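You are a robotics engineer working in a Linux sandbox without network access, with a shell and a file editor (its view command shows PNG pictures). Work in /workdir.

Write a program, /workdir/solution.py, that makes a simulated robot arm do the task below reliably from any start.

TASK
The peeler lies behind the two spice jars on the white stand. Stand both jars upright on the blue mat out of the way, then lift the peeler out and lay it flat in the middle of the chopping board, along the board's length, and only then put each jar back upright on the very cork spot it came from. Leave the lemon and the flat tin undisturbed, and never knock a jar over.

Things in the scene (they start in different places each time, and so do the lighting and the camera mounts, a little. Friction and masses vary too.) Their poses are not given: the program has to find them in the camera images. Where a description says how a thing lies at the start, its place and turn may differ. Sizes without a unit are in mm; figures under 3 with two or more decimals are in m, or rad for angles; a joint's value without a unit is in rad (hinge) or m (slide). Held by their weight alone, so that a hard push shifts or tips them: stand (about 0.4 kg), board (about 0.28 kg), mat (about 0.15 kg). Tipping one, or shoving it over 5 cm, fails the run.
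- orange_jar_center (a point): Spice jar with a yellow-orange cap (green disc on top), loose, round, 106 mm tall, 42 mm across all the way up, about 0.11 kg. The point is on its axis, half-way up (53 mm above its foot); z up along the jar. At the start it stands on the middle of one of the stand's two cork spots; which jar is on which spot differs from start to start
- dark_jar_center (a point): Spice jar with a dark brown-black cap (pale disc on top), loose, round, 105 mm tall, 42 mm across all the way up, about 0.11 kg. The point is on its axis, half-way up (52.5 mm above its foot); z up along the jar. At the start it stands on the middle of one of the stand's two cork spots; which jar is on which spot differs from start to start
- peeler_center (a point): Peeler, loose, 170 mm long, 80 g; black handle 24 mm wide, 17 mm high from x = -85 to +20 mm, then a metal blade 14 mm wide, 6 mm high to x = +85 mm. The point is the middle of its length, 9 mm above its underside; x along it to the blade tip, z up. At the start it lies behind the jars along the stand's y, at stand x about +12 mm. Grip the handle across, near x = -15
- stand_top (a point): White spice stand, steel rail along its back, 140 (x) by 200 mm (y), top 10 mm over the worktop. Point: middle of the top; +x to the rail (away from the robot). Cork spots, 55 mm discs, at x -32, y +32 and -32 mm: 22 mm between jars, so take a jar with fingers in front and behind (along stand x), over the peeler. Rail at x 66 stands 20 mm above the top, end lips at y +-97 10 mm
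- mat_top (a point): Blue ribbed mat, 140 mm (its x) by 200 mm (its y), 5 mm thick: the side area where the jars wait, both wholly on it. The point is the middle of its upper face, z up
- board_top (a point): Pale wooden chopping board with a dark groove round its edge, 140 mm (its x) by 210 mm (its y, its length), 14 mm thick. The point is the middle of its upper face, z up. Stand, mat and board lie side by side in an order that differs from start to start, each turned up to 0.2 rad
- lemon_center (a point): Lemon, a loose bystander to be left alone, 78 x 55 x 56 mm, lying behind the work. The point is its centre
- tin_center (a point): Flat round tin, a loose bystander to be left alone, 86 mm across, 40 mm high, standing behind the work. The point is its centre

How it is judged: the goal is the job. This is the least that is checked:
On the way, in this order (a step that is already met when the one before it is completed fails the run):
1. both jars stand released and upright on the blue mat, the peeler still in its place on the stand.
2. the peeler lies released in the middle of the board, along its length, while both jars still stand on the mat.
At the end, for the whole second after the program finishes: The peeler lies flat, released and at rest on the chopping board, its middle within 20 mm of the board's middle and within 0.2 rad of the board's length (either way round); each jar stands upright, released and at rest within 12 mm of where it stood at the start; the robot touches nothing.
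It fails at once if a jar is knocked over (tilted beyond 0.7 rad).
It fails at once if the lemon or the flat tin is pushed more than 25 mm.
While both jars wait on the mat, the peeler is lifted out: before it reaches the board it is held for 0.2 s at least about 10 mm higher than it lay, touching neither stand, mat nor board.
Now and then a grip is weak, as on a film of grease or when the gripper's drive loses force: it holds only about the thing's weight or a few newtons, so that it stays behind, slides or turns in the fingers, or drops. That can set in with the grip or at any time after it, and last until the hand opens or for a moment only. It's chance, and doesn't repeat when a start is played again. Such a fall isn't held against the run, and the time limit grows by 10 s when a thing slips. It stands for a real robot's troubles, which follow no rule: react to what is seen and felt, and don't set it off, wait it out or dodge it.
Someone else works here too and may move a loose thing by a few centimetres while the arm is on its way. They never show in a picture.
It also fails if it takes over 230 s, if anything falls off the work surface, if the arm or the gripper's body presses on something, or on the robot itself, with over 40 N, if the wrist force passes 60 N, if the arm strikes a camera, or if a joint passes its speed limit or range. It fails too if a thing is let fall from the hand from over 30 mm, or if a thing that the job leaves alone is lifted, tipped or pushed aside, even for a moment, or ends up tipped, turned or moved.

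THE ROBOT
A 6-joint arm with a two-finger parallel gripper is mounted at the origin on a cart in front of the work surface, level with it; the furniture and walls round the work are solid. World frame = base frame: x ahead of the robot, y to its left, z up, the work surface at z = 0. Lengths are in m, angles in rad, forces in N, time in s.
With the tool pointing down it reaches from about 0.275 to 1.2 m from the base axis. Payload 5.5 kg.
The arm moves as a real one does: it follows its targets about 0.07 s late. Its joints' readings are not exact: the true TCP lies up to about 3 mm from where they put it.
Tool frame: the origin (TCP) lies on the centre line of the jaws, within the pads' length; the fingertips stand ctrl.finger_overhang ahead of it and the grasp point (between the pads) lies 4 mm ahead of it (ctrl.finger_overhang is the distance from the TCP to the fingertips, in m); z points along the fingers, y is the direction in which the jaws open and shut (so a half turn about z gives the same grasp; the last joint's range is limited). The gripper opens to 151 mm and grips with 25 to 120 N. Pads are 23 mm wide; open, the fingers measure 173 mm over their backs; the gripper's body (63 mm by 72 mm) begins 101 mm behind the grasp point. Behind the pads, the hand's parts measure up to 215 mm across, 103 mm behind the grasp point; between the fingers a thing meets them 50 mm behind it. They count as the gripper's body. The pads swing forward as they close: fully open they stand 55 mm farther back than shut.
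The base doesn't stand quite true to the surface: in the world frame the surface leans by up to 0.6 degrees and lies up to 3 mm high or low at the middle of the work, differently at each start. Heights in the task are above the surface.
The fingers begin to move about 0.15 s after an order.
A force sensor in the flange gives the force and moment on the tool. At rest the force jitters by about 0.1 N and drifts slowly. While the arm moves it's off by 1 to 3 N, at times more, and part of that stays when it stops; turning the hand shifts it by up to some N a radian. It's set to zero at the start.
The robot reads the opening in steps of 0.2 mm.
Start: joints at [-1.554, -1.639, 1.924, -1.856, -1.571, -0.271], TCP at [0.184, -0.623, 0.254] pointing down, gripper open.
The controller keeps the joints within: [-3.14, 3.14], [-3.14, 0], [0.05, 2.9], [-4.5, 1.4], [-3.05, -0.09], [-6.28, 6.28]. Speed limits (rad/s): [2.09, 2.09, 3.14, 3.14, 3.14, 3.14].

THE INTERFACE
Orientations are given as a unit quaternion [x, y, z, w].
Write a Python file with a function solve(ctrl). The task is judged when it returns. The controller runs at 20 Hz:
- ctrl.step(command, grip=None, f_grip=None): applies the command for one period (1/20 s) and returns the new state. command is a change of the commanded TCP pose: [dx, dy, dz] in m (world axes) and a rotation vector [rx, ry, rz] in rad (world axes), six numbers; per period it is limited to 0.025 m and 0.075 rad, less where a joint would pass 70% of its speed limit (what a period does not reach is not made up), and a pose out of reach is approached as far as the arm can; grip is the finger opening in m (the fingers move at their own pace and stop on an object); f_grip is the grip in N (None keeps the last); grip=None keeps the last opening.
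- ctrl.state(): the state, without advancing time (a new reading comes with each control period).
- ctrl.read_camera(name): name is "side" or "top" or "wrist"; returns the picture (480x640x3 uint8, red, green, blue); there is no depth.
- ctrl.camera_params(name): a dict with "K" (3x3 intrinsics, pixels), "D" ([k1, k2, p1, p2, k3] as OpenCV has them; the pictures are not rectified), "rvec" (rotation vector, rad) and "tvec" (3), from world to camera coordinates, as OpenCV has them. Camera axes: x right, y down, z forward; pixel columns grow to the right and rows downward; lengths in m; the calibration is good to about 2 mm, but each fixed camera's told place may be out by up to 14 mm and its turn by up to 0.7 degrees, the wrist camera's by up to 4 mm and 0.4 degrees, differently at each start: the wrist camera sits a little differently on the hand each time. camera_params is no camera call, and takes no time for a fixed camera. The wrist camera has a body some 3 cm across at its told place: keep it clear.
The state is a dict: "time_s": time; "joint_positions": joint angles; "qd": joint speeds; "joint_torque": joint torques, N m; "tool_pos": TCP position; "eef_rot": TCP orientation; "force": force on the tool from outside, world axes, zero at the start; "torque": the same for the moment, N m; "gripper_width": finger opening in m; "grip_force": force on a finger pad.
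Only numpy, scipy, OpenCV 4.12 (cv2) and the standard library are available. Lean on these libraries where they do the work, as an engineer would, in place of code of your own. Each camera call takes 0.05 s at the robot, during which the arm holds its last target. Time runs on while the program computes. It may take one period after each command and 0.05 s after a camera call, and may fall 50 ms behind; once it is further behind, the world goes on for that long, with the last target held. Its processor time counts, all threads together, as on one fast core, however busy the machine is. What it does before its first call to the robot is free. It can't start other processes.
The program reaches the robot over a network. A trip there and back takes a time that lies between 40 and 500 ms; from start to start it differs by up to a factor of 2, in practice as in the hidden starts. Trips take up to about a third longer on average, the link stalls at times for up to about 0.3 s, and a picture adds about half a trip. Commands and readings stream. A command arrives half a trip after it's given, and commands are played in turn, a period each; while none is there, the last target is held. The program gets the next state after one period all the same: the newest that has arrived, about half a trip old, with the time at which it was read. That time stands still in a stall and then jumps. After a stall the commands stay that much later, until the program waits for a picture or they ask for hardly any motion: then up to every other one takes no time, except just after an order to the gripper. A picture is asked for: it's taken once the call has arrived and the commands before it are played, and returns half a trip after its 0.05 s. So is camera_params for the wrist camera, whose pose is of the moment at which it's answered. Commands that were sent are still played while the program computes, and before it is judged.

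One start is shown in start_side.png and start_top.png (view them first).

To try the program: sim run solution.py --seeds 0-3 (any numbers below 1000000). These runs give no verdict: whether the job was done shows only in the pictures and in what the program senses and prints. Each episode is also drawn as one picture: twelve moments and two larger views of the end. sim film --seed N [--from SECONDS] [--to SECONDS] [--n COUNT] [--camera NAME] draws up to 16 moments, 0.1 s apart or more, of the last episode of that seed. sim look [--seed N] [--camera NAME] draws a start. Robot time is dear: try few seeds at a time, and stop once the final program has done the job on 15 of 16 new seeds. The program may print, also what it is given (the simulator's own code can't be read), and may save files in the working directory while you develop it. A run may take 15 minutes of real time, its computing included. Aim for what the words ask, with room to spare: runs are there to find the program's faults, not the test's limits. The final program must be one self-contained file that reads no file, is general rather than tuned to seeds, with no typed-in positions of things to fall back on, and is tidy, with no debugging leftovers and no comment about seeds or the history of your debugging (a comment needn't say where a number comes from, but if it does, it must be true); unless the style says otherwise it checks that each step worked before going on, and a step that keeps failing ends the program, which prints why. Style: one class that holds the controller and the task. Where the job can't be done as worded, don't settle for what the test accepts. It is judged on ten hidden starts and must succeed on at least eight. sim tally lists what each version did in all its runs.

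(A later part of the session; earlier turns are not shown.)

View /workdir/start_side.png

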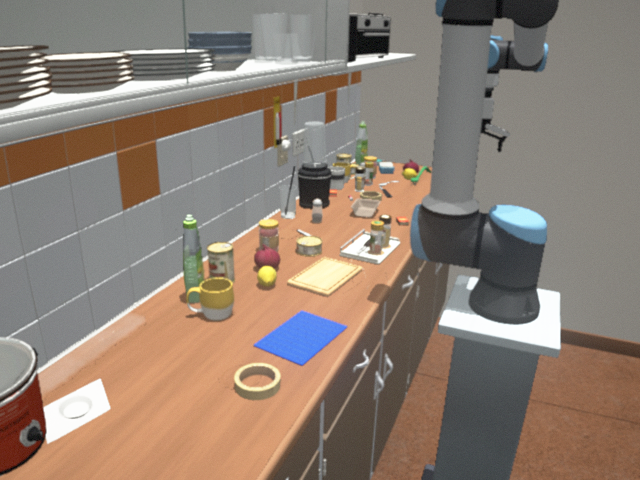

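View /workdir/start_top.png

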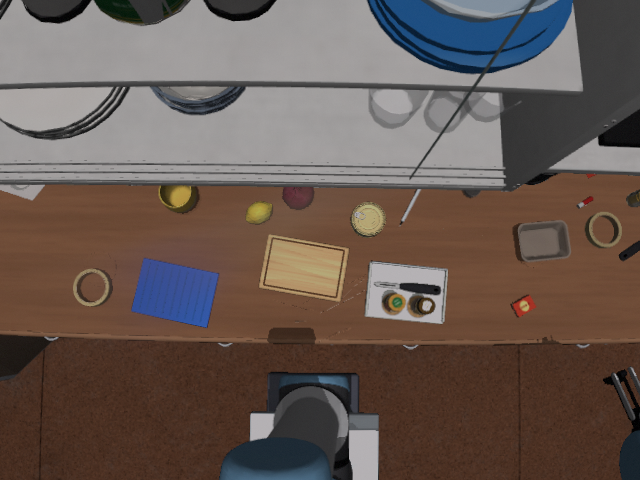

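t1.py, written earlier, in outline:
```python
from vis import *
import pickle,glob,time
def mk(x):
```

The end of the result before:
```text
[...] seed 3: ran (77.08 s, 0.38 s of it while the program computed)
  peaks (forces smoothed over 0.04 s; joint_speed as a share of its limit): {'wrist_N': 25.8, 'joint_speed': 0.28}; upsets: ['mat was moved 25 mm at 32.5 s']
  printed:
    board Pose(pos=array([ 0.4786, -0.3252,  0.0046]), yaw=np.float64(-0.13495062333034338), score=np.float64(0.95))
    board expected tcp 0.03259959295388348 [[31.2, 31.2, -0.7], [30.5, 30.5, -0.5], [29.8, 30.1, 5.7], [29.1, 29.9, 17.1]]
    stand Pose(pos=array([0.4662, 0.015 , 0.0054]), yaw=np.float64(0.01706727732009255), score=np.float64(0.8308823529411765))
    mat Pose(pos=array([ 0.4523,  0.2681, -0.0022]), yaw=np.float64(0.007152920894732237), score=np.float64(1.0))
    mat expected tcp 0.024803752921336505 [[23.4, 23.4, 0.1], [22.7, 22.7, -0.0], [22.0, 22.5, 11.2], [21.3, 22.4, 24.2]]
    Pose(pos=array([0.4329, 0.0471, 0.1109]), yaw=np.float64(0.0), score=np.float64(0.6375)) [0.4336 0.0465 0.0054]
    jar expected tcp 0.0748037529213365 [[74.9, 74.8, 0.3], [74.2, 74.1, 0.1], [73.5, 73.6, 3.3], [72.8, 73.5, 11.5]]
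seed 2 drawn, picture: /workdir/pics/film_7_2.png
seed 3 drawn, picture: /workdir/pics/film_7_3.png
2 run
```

```bash
cd /workdir; cat > t2.py <<'E'
from t1 import *
try:
    import matplotlib; print('mpl')
except Exception as e: print(e)
rows=[]
def tool(x):
    w=mk(x);T=Rotation.from_quat(x['s']['eef_rot']).as_matrix();return w._replace(R=T.T@w.R,origin=T.T@(w.origin-x['s']['tool_pos']))
for f in sorted(glob.glob('d/p2*')):
    rec,log=pickle.load(open(f,'rb'));r={x['tag']:x for x in rec}
    for k in r:
        if k[0]=='g' or k in('mat','stand','board'):
            wd=r[k]['s']['gripper_width'];z=.022-(.0793-np.sqrt(.0793**2-wd**2/4))
            print(k,wd,round(z,4),find(tool(r[k]),fingertips(wd),(0,0,z-.003),.008,free='xyzt' if wd>.05 else 'xy',cell=.0005))
    ims=[r[k]['im'][...,::-1] for k in ('hover2','pre','closed','lifted','turned','arrived','released','after')]
    rows+= [np.hstack(ims[:4]),np.hstack(ims[4:])]
    for t,p,s in log:
        if t in('close',): print(round(s['time_s'],2),round(s['gripper_width'],4),round(s['grip_force'],1),s['force'].round(1),end=' | ')
    print()
    L=[l for l in log if l[0] in('close','lift','out','turn','carry')]
    im=np.full((900,1600,3),255,'u1');n=len(L)
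    F=np.array([np.r_[l[2]['force'],l[2]['torque']*5,l[2]['grip_force']] for l in L]);F-=F[35]
    for i in range(7):
        y0=70+i*125;cv2.line(im,(0,y0),(1600,y0),(200,200,200));cv2.line(im,(0,y0-30),(1600,y0-30),(230,230,230));cv2.putText(im,'fx fy fz 5mx 5my 5mz grip'.split()[i],(0,y0-5),0,.6,(0,0,0))
        cv2.polylines(im,[np.c_[np.arange(n)*1600/n,y0-30*F[:,i]].astype('i4')],False,(200,0,0))
    for i in range(1,n):
        if L[i][0]!=L[i-1][0]: cv2.line(im,(i*1600//n,0),(i*1600//n,900),(0,0,255));cv2.putText(im,L[i][0],(i*1600//n,15),0,.6,(0,0,0))
    cv2.imwrite(f'f{len(rows)//2}.png',im)
cv2.imwrite('m.png',cv2.resize(np.vstack(rows),None,fx=.78,fy=.78,interpolation=cv2.INTER_AREA))
cv2.imwrite('m2.png',np.vstack([cv2.imread('f1.png'),cv2.imread('f2.png')]))
E
python3 t2.py
```

View /workdir/m.png

View /workdir/m2.png

```text
No module named 'matplotlib'
board 0.090036 0.008 Pose(pos=array([ 0.0009, -0.0002,  0.0042]), yaw=np.float64(-0.0048367799090859726), score=np.float64(1.0))
g0.0 0.0 0.022 Pose(pos=array([0.0005, 0.0028, 0.019 ]), yaw=np.float64(0.0), score=np.float64(0.3103448275862069))
g0.024 0.023973 0.0211 Pose(pos=array([ 0.0005, -0.0001,  0.0181]), yaw=np.float64(0.0), score=np.float64(1.0))
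g0.042 0.041907 0.0192 Pose(pos=array([ 0.0006, -0.0003,  0.0162]), yaw=np.float64(0.0), score=np.float64(1.0))
g0.06 0.060024 0.0161 Pose(pos=array([ 0.0014, -0.0004,  0.0107]), yaw=np.float64(-0.006334266476322829), score=np.float64(1.0))
g0.075 0.07503 0.0126 Pose(pos=array([ 0.0011, -0.0003,  0.0079]), yaw=np.float64(-0.0041409429878825395), score=np.float64(0.9827586206896551))
g0.12 0.120048 -0.0055 Pose(pos=array([ 0.0006, -0.0001, -0.0087]), yaw=np.float64(-0.0020174225016067722), score=np.float64(0.9655172413793104))
g0.09 0.090036 0.008 Pose(pos=array([ 0.0009, -0.0002,  0.0044]), yaw=np.float64(-0.005105622779293063), score=np.float64(1.0))
stand 0.090036 0.008 Pose(pos=array([ 0.0009, -0.0002,  0.004 ]), yaw=np.float64(-0.0046388975852069214), score=np.float64(0.9827586206896551))
mat 0.090036 0.008 Pose(pos=array([ 0.0009, -0.0002,  0.0037]), yaw=np.float64(-0.0016002422821821795), score=np.float64(1.0))
53.38 0.0699 0.0 [ 0.  -1.1 -0.2] | 53.39 0.0699 0.0 [ 0.3 -1.1 -0.1] | 53.44 0.0699 0.0 [ 0.1 -1.2 -0.1] | 53.53 0.0699 0.0 [ 0.1 -1.  -0.3] | 53.58 0.0699 0.0 [ 0.3 -1.  -0.1] | 53.63 0.0699 0.0 [ 0.1 -1.1 -0.2] | 53.68 0.0699 0.0 [-0.1 -1.1 -0.1] | 53.73 0.0694 0.0 [ 0.  -1.2 -0.2] | 53.78 0.0624 0.0 [ 0.1 -1.3 -0.1] | 53.82 0.0571 0.0 [ 0.2 -1.2 -0.4] | 53.87 0.049 0.0 [ 0.  -1.  -0.4] | 53.92 0.0403 28.4 [-5.5  0.3 23.7] | 53.97 0.0401 30.8 [ 0.6 -0.9  2.7] | 54.02 0.0401 30.9 [ 0.6 -1.   3.5] | 54.08 0.0401 30.9 [ 0.5 -1.1  3.7] | 54.13 0.0401 30.9 [ 0.5 -1.   3.7] | 54.16 0.0401 30.9 [ 0.7 -1.1  3.6] | 54.21 0.0401 30.9 [ 0.5 -0.8  3.7] | 54.28 0.0401 30.9 [ 0.7 -1.1  3.8] | 54.32 0.0401 30.9 [ 0.6 -1.   3.6] | 54.37 0.0401 30.9 [ 0.6 -1.   3.7] | 54.4 0.0401 30.9 [ 0.3 -1.1  3.6] | 54.48 0.0401 30.9 [ 0.5 -0.9  3.9] | 54.52 0.0401 30.9 [ 0.5 -1.1  3.7] | 54.58 0.0401 30.9 [ 0.7 -1.1  3.7] | 54.62 0.0401 30.9 [ 0.6 -0.9  3.7] | 54.68 0.0401 30.9 [ 0.4 -0.9  3.7] | 54.73 0.0401 30.9 [ 0.7 -1.1  4. ] | 54.77 0.0401 30.9 [ 0.3 -1.1  3.8] | 54.83 0.0401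 30.9 [ 0.5 -1.1  3.6] | 54.87 0.0401 30.9 [ 0.6 -1.1  3.5] | 54.92 0.0401 30.9 [ 0.6 -0.9  3.8] | 54.98 0.0401 30.9 [ 0.5 -0.9  3.8] | 55.02 0.0401 30.9 [ 0.6 -0.9  3.7] | 55.07 0.0401 30.9 [ 0.5 -1.1  3.7] | 
mat 0.090036 0.008 Pose(pos=array([-0.0021,  0.0008,  0.0055]), yaw=np.float64(0.0056347617579745966), score=np.float64(1.0))
board 0.090036 0.008 Pose(pos=array([-0.0022,  0.0008,  0.0055]), yaw=np.float64(0.004641814070981373), score=np.float64(0.9827586206896551))
g0.0 -0.0 0.022 Pose(pos=array([-0.0023, -0.0007,  0.019 ]), yaw=np.float64(0.0), score=np.float64(0.43103448275862066))
g0.024 0.023973 0.0211 Pose(pos=array([-0.0021,  0.0009,  0.0181]), yaw=np.float64(0.0), score=np.float64(1.0))
g0.042 0.041907 0.0192 Pose(pos=array([-0.0022,  0.0008,  0.0162]), yaw=np.float64(0.0), score=np.float64(0.9827586206896551))
g0.06 0.060024 0.0161 Pose(pos=array([-0.0017,  0.0007,  0.0121]), yaw=np.float64(0.003411867435711371), score=np.float64(1.0))
g0.075 0.07503 0.0126 Pose(pos=array([-0.002 ,  0.0008,  0.0095]), yaw=np.float64(0.000827951882406796), score=np.float64(1.0))
g0.12 0.120048 -0.0055 Pose(pos=array([-0.0026,  0.0007, -0.0068]), yaw=np.float64(0.0012089355563083915), score=np.float64(0.9827586206896551))
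g0.09 0.090036 0.008 Pose(pos=array([-0.0021,  0.0008,  0.0055]), yaw=np.float64(0.004735744904831102), score=np.float64(0.9827586206896551))
stand 0.090036 0.008 Pose(pos=array([-0.0022,  0.0008,  0.0056]), yaw=np.float64(0.0044380443472939075), score=np.float64(0.9827586206896551))
52.53 0.0701 0.0 [-0.5 -0.7  0. ] | 52.58 0.0701 0.0 [-0.5 -0.7  0.2] | 52.67 0.0701 0.0 [-0.6 -0.6 -0. ] | 52.73 0.0701 0.0 [-0.6 -0.8  0. ] | 52.77 0.0701 0.0 [-0.7 -0.6  0.1] | 52.78 0.0701 0.0 [-0.5 -0.8 -0.1] | 52.81 0.0701 0.0 [-0.6 -0.9  0.1] | 52.86 0.0701 0.0 [-0.6 -0.7  0.1] | 52.96 0.0701 0.0 [-0.8 -0.6  0.2] | 53.0 0.0662 0.0 [-0.5 -0.8  0.1] | 53.06 0.0571 0.0 [-0.7 -0.8 -0.3] | 53.11 0.049 0.0 [-0.6 -0.9 -0. ] | 53.16 0.0412 8.0 [-7.1 -1.4  9. ] | 53.21 0.0401 30.7 [-0.3 -0.9  2.7] | 53.24 0.0401 30.8 [-0.2 -1.   3.5] | 53.29 0.0401 30.8 [-0.2 -0.9  3.6] | 53.35 0.0401 30.8 [-0.2 -0.9  3.6] | 53.38 0.0401 30.8 [-0.3 -0.8  3.6] | 53.43 0.0401 30.8 [-0.4 -1.2  3.5] | 53.5 0.0401 30.8 [-0.2 -0.9  3.5] | 53.55 0.0401 30.8 [-0.2 -1.   3.6] | 53.6 0.0401 30.8 [-0.1 -1.   3.7] | 53.64 0.0401 30.8 [-0.3 -1.   3.7] | 53.69 0.0401 30.8 [-0.3 -0.8  3.7] | 53.76 0.0401 30.8 [-0.2 -0.9  3.7] | 53.81 0.0401 30.8 [-0.2 -0.9  3.6] | 53.86 0.0401 30.8 [-0.4 -0.9  3.6] | 53.91 0.0401 30.8 [-0.2 -0.9  3.6] | 53.96 0.0401 30.8 [-0.3 -0.8  3.8] | 54.02 0.0401 30.8 [-0.2 -0.8  3.6] | 54.08 0.0401 30.8 [-0.3 -0.8  3.6] | 54.12 0.0401 30.8 [-0.3 -0.9  3.8] | 54.17 0.0401 30.8 [-0.3 -0.7  3.7] | 54.23 0.0401 30.8 [-0.2 -0.9  3.7] | 54.25 0.0401 30.8 [-0.3 -0.8  3.7] |
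```

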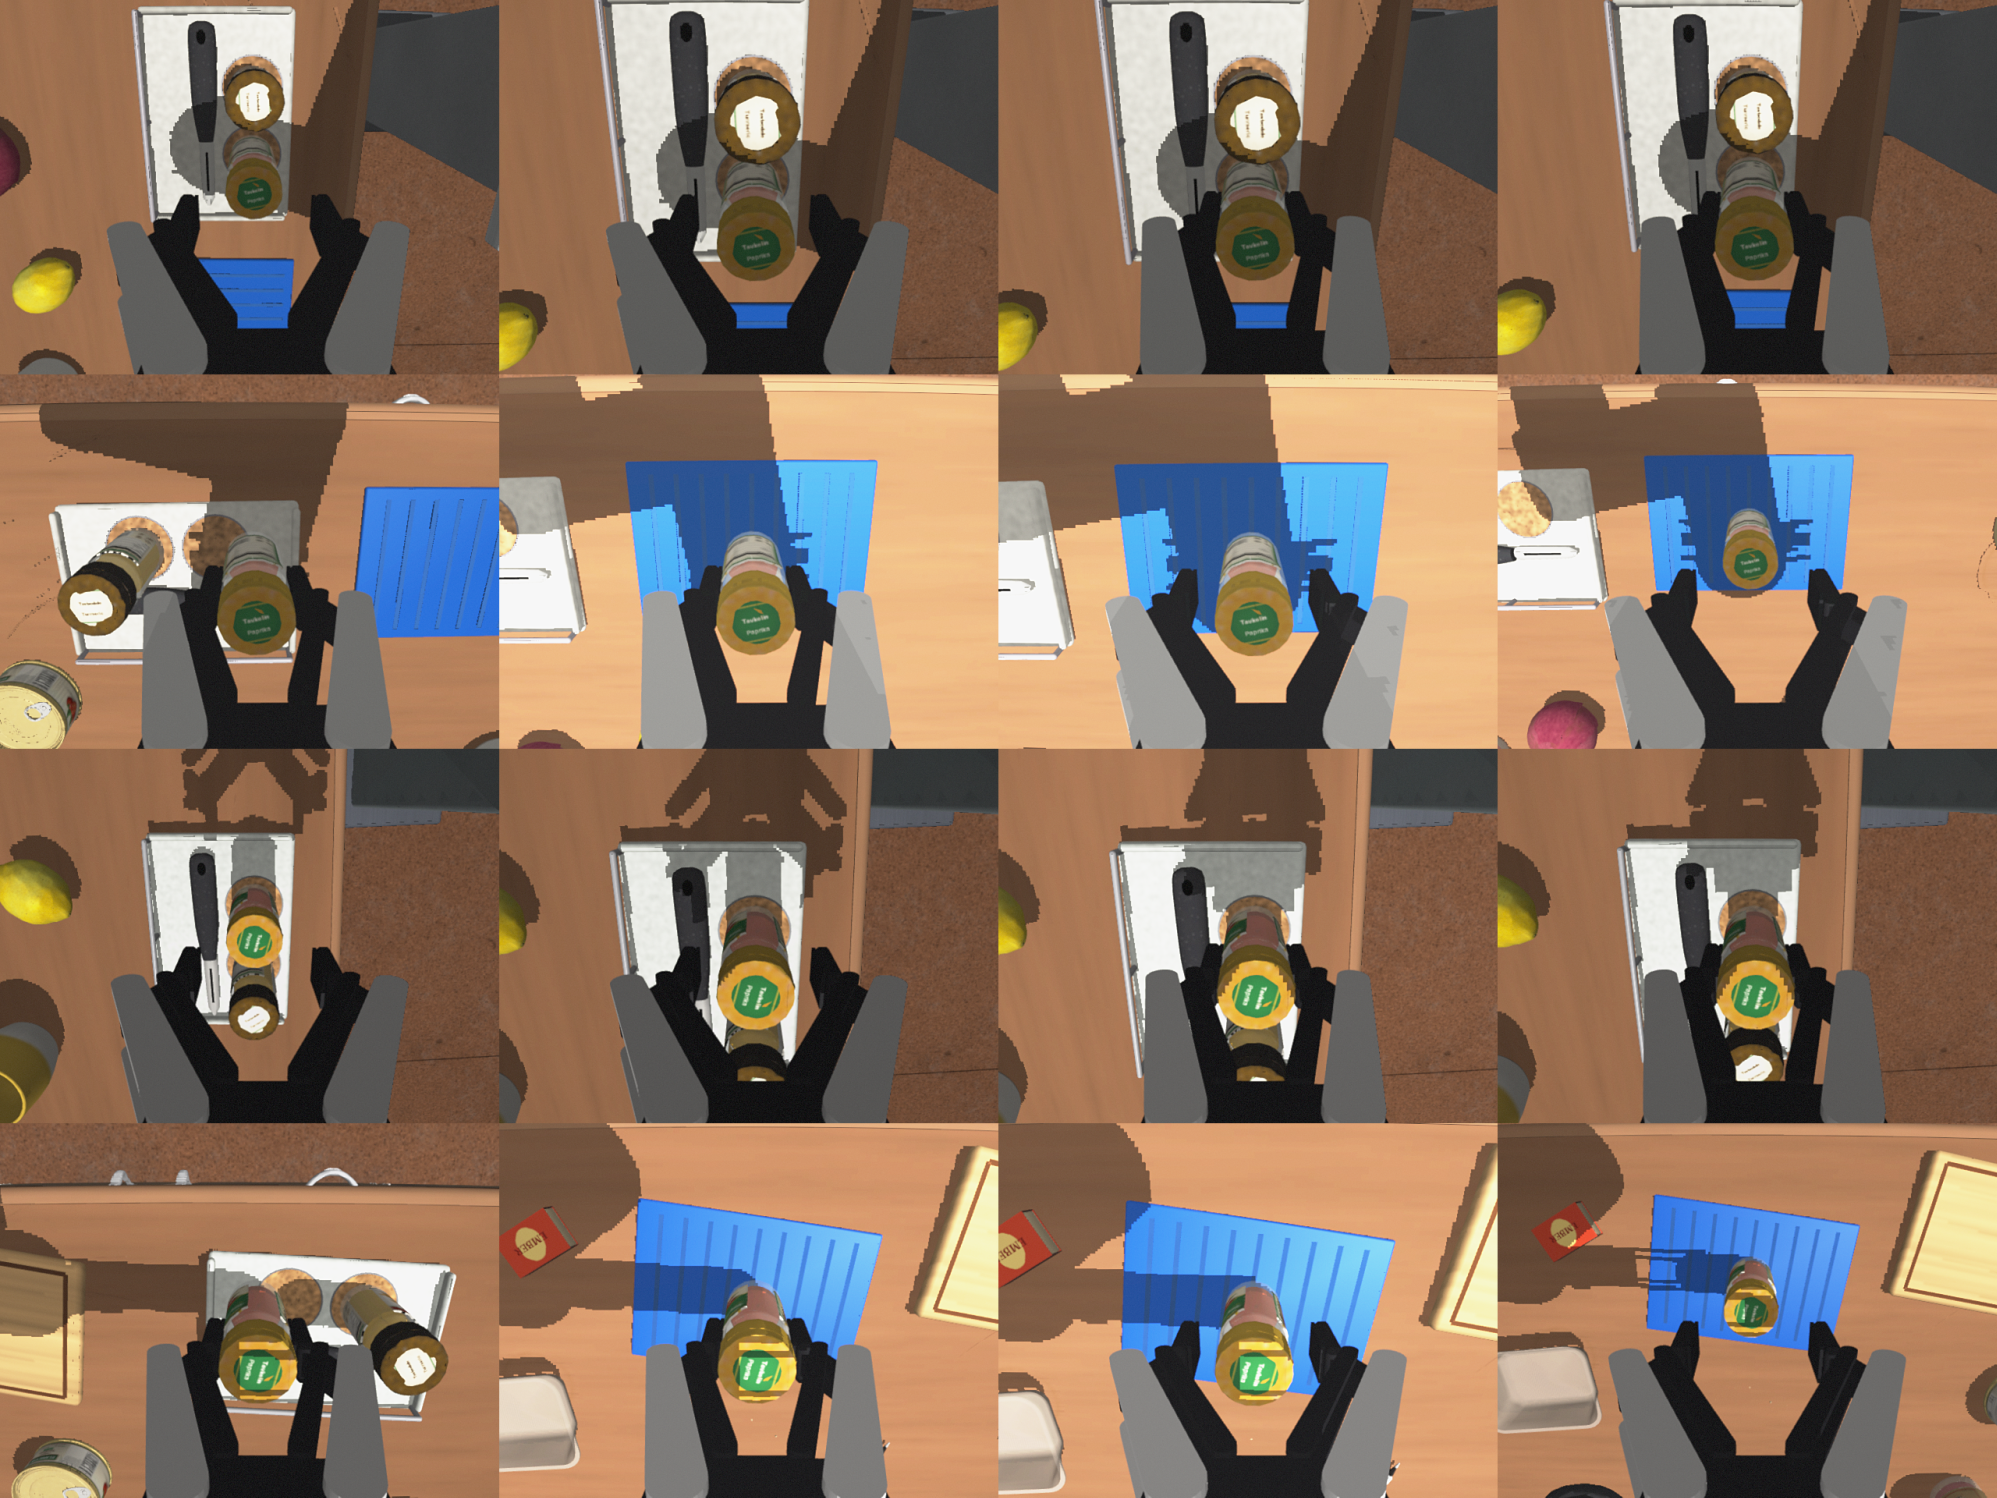

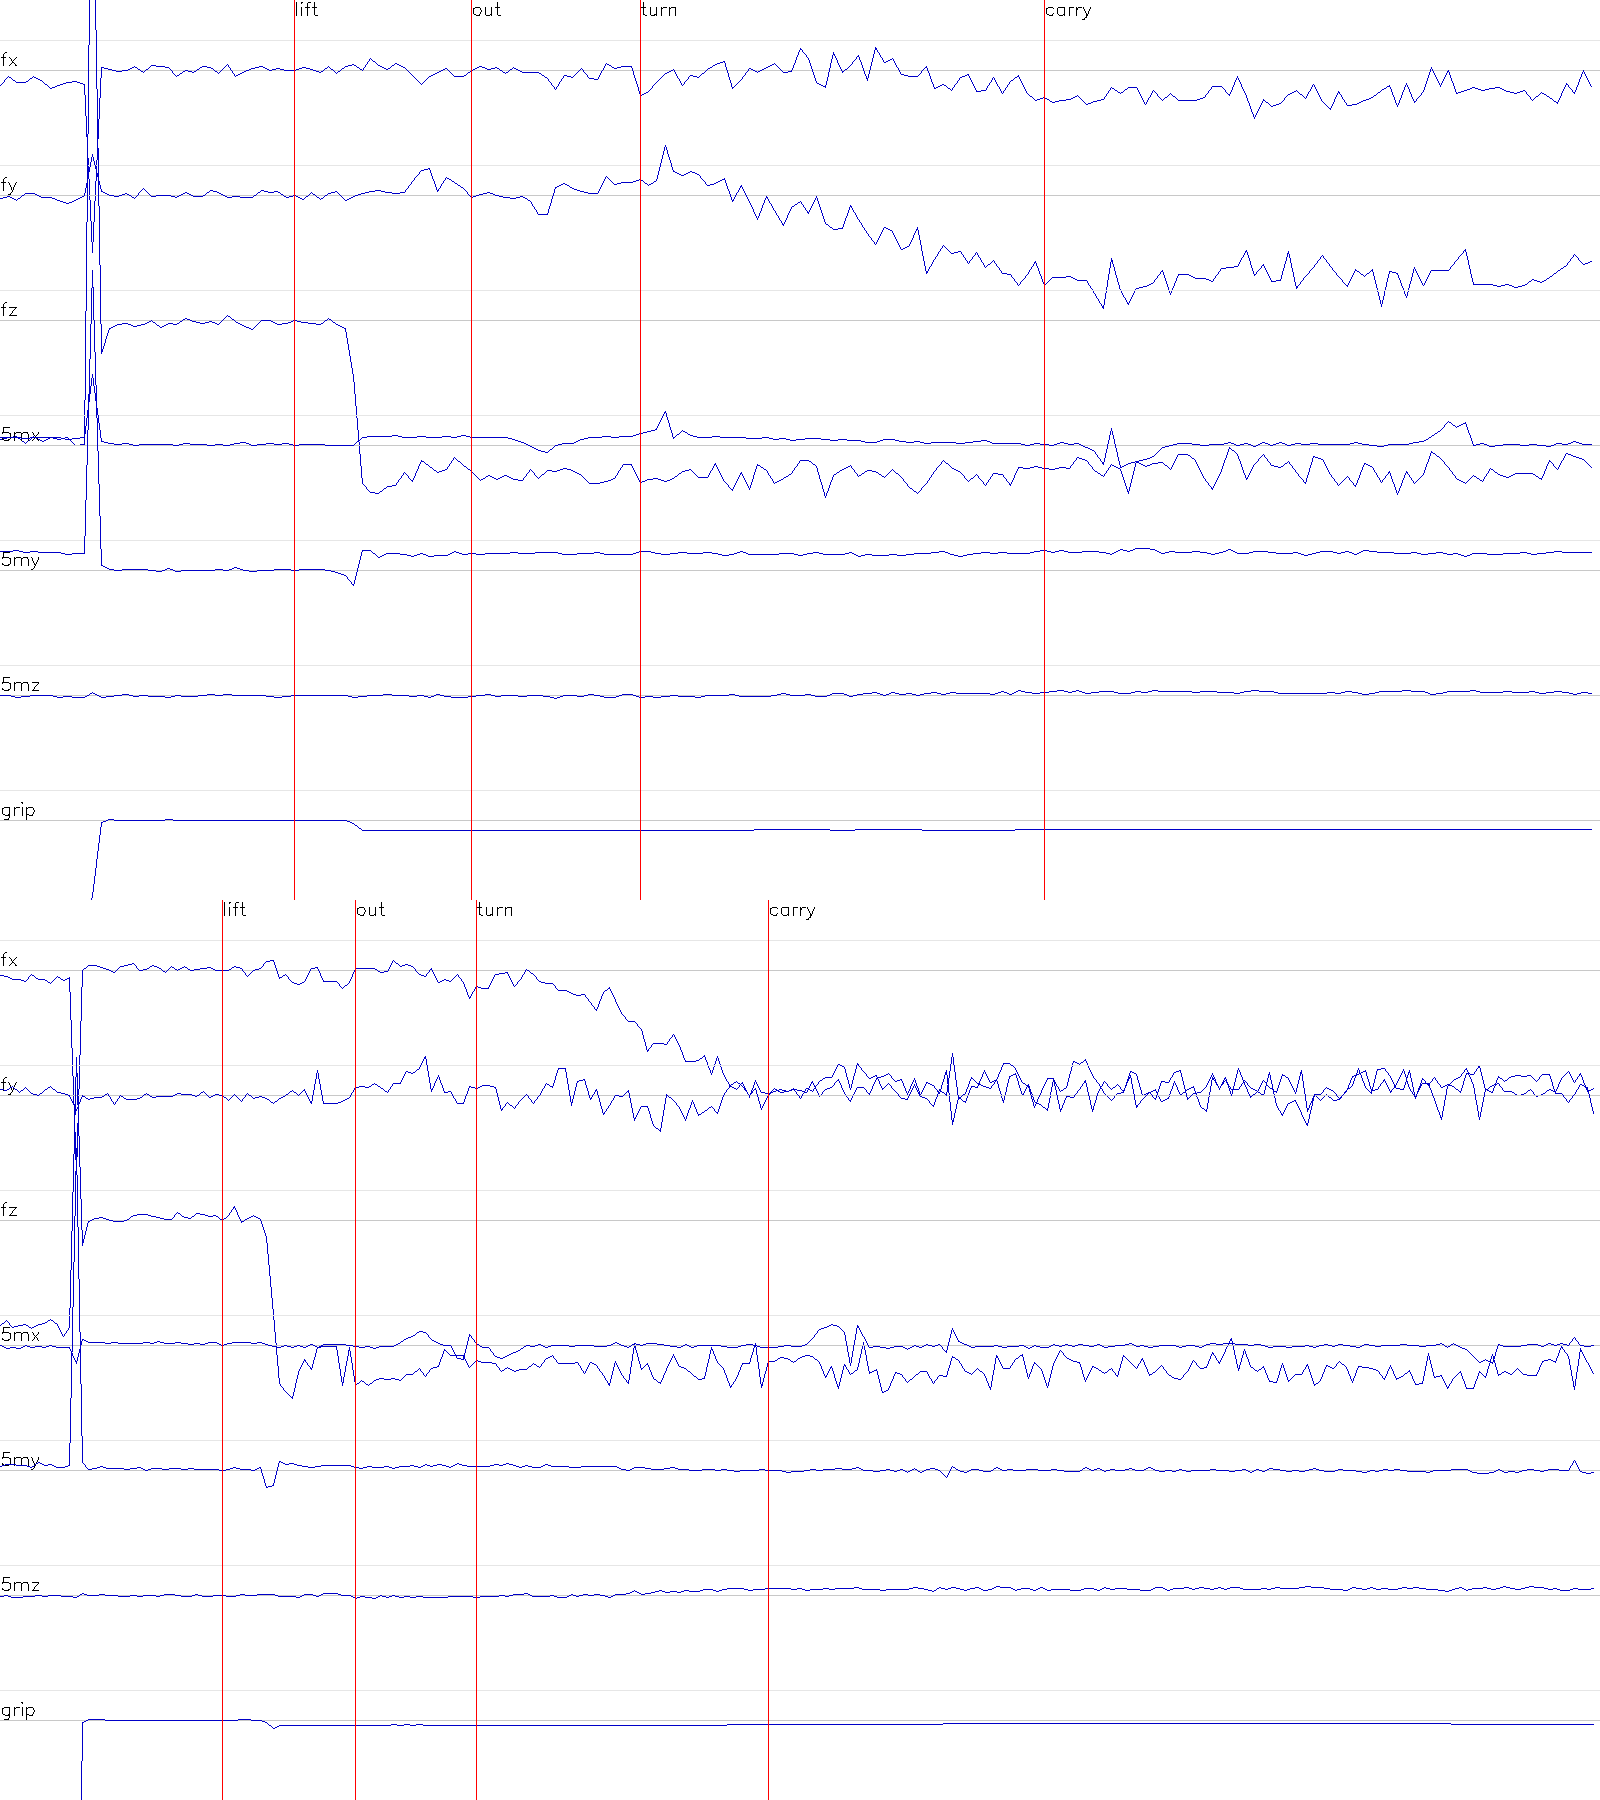

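```bash
cd /workdir; cat > t3.py <<'E'
from t1 import *
def lin(im): return -cv2.GaussianBlur(im.max(2).astype('f'),(0,0),.8)/100
def tool(x):
    w=mk(x);T=Rotation.from_quat(x['s']['eef_rot']).as_matrix();return w._replace(R=T.T@w.R,origin=T.T@(w.origin-x['s']['tool_pos']))
tiles=[]
for f,zs in zip(sorted(glob.glob('d/p2*')),(.0054,.008)):
    rec,log=pickle.load(open(f,'rb'));r={x['tag']:x for x in rec}
    for k in ('g0.06','g0.075','g0.09','g0.12','mat','stand'):
        wd=r[k]['s']['gripper_width'];z=.022-(.0793-np.sqrt(.0793**2-wd**2/4))
        p=find(tool(r[k]),fingertips(wd)._replace(shade=lin),(0,0,z),.008,free='xyzt',cell=.0005);print(k,p.pos-[0,0,z],p.score)
    for k in ('hover2','pre'):
        v=mk(r[k]);t=[]
        for i in range(2):
            c=find(v,CAP,np.r_[r[k]['s']['tool_pos'][:2],zs+.1055],.08,cell=.001,taken=t);t.append((c.pos,.04))
            g=np.arange(-.025,.025,.00025);X,Y=np.meshgrid(g,g);uv=project(v,np.stack([X,Y,0*X],-1)+c.pos).reshape(200,200,2).astype('f')
            o=cv2.remap(v.image,uv,None,1);sh=cv2.remap(coolness(v.image),uv,None,1);rr=np.hypot(X,Y)*2000
            prof=np.array([sh[(rr>=a)&(rr<a+1)].mean() for a in range(16,48)]);d=np.diff(prof);print(k,c.score,(17+d.argmin())/2,(17+d.argmax())/2,d.round(2))
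            o=cv2.resize(o[...,::-1],None,fx=2,fy=2);[cv2.circle(o,(200,200),int(a*8),(0,0,255),1) for a in (12,20)];tiles.append(o)
cv2.imwrite('m.png',np.vstack([np.hstack(tiles[:4]),np.hstack(tiles[4:])]))
E
python3 t3.py
```

View /workdir/m.png

```text
g0.06 [ 0.0007 -0.0002 -0.003 ] 1.0
g0.075 [ 0.0008 -0.0003 -0.0031] 0.9827586206896551
g0.09 [ 0.0006 -0.0001 -0.0024] 1.0
g0.12 [ 0.0004 -0.0001 -0.0025] 1.0
mat [ 0.0008 -0.0001 -0.0031] 0.9827586206896551
stand [ 0.0006 -0.0001 -0.0025] 1.0
hover2 0.6625 12.5 20.0 [ 0.01 -0.02 -0.04 -0.04 -0.02 -0.02 -0.1  -0.24 -0.27 -0.18 -0.08 -0.01
  0.02  0.02  0.02  0.03  0.03  0.02  0.01  0.    0.02  0.08  0.14  0.14
  0.09  0.04  0.02  0.    0.    0.01  0.01]
hover2 0.475 12.0 18.0 [-0.05 -0.04 -0.02 -0.01 -0.02 -0.05 -0.1  -0.16 -0.15 -0.11 -0.07 -0.05
 -0.02 -0.01 -0.    0.    0.01  0.05  0.09  0.11  0.09  0.07  0.07  0.08
  0.08  0.06  0.02 -0.01 -0.01 -0.01 -0.02]
pre 0.325 12.5 19.5 [-0.   -0.02 -0.05 -0.09 -0.09 -0.05 -0.08 -0.16 -0.18 -0.1  -0.06 -0.01
 -0.   -0.    0.01  0.02  0.03  0.02  0.03  0.06  0.1   0.12  0.13  0.13
  0.1   0.02 -0.03 -0.03 -0.02 -0.01 -0.01]
pre 0.6125 12.5 20.0 [ 0.02 -0.   -0.04 -0.06 -0.04  0.02 -0.02 -0.24 -0.37 -0.23 -0.06  0.01
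  0.01  0.02  0.03  0.03  0.03  0.02  0.02  0.01  0.01  0.03  0.06  0.07
  0.05  0.02  0.01  0.01  0.    0.01  0.01]
g0.06 [-0.0025  0.0008 -0.0012] 0.9655172413793104
g0.075 [-0.0027  0.0008 -0.0006] 0.9310344827586207
g0.09 [-0.0027  0.0009 -0.0007] 1.0
g0.12 [-0.0025  0.0009 -0.0007] 0.9655172413793104
mat [-0.0026  0.0008 -0.0008] 1.0
stand [-0.0027  0.0008 -0.0007] 1.0
hover2 0.8125 12.5 20.0 [ 0.03 -0.01 -0.06 -0.07 -0.03 -0.01 -0.11 -0.35 -0.38 -0.23 -0.08  0.
  0.02  0.03  0.04  0.04  0.04  0.03  0.02  0.01  0.02  0.06  0.14  0.19
  0.16  0.09  0.04  0.02  0.01  0.02  0.02]
hover2 0.575 12.5 20.5 [-0.   -0.01 -0.03 -0.05 -0.08 -0.09 -0.11 -0.13 -0.15 -0.14 -0.1  -0.05
 -0.01  0.    0.01  0.01  0.01  0.02  0.04  0.05  0.06  0.07  0.08  0.09
  0.09  0.07  0.05  0.01 -0.   -0.   -0.  ]
pre 0.6875 12.5 20.0 [ 0.03  0.   -0.06 -0.08 -0.04  0.03 -0.04 -0.34 -0.5  -0.26 -0.05  0.01
  0.02  0.03  0.04  0.04  0.04  0.03  0.03  0.01  0.01  0.07  0.18  0.21
  0.14  0.06  0.02  0.   -0.02 -0.01 -0.  ]
pre 0.2125 13.0 20.5 [ 0.   -0.   -0.01 -0.01 -0.02 -0.02 -0.02 -0.03 -0.04 -0.05 -0.03 -0.01
 -0.   -0.   -0.    0.    0.    0.    0.01  0.    0.01  0.02  0.03  0.04
  0.06  0.04  0.01  0.    0.   -0.   -0.  ]
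```

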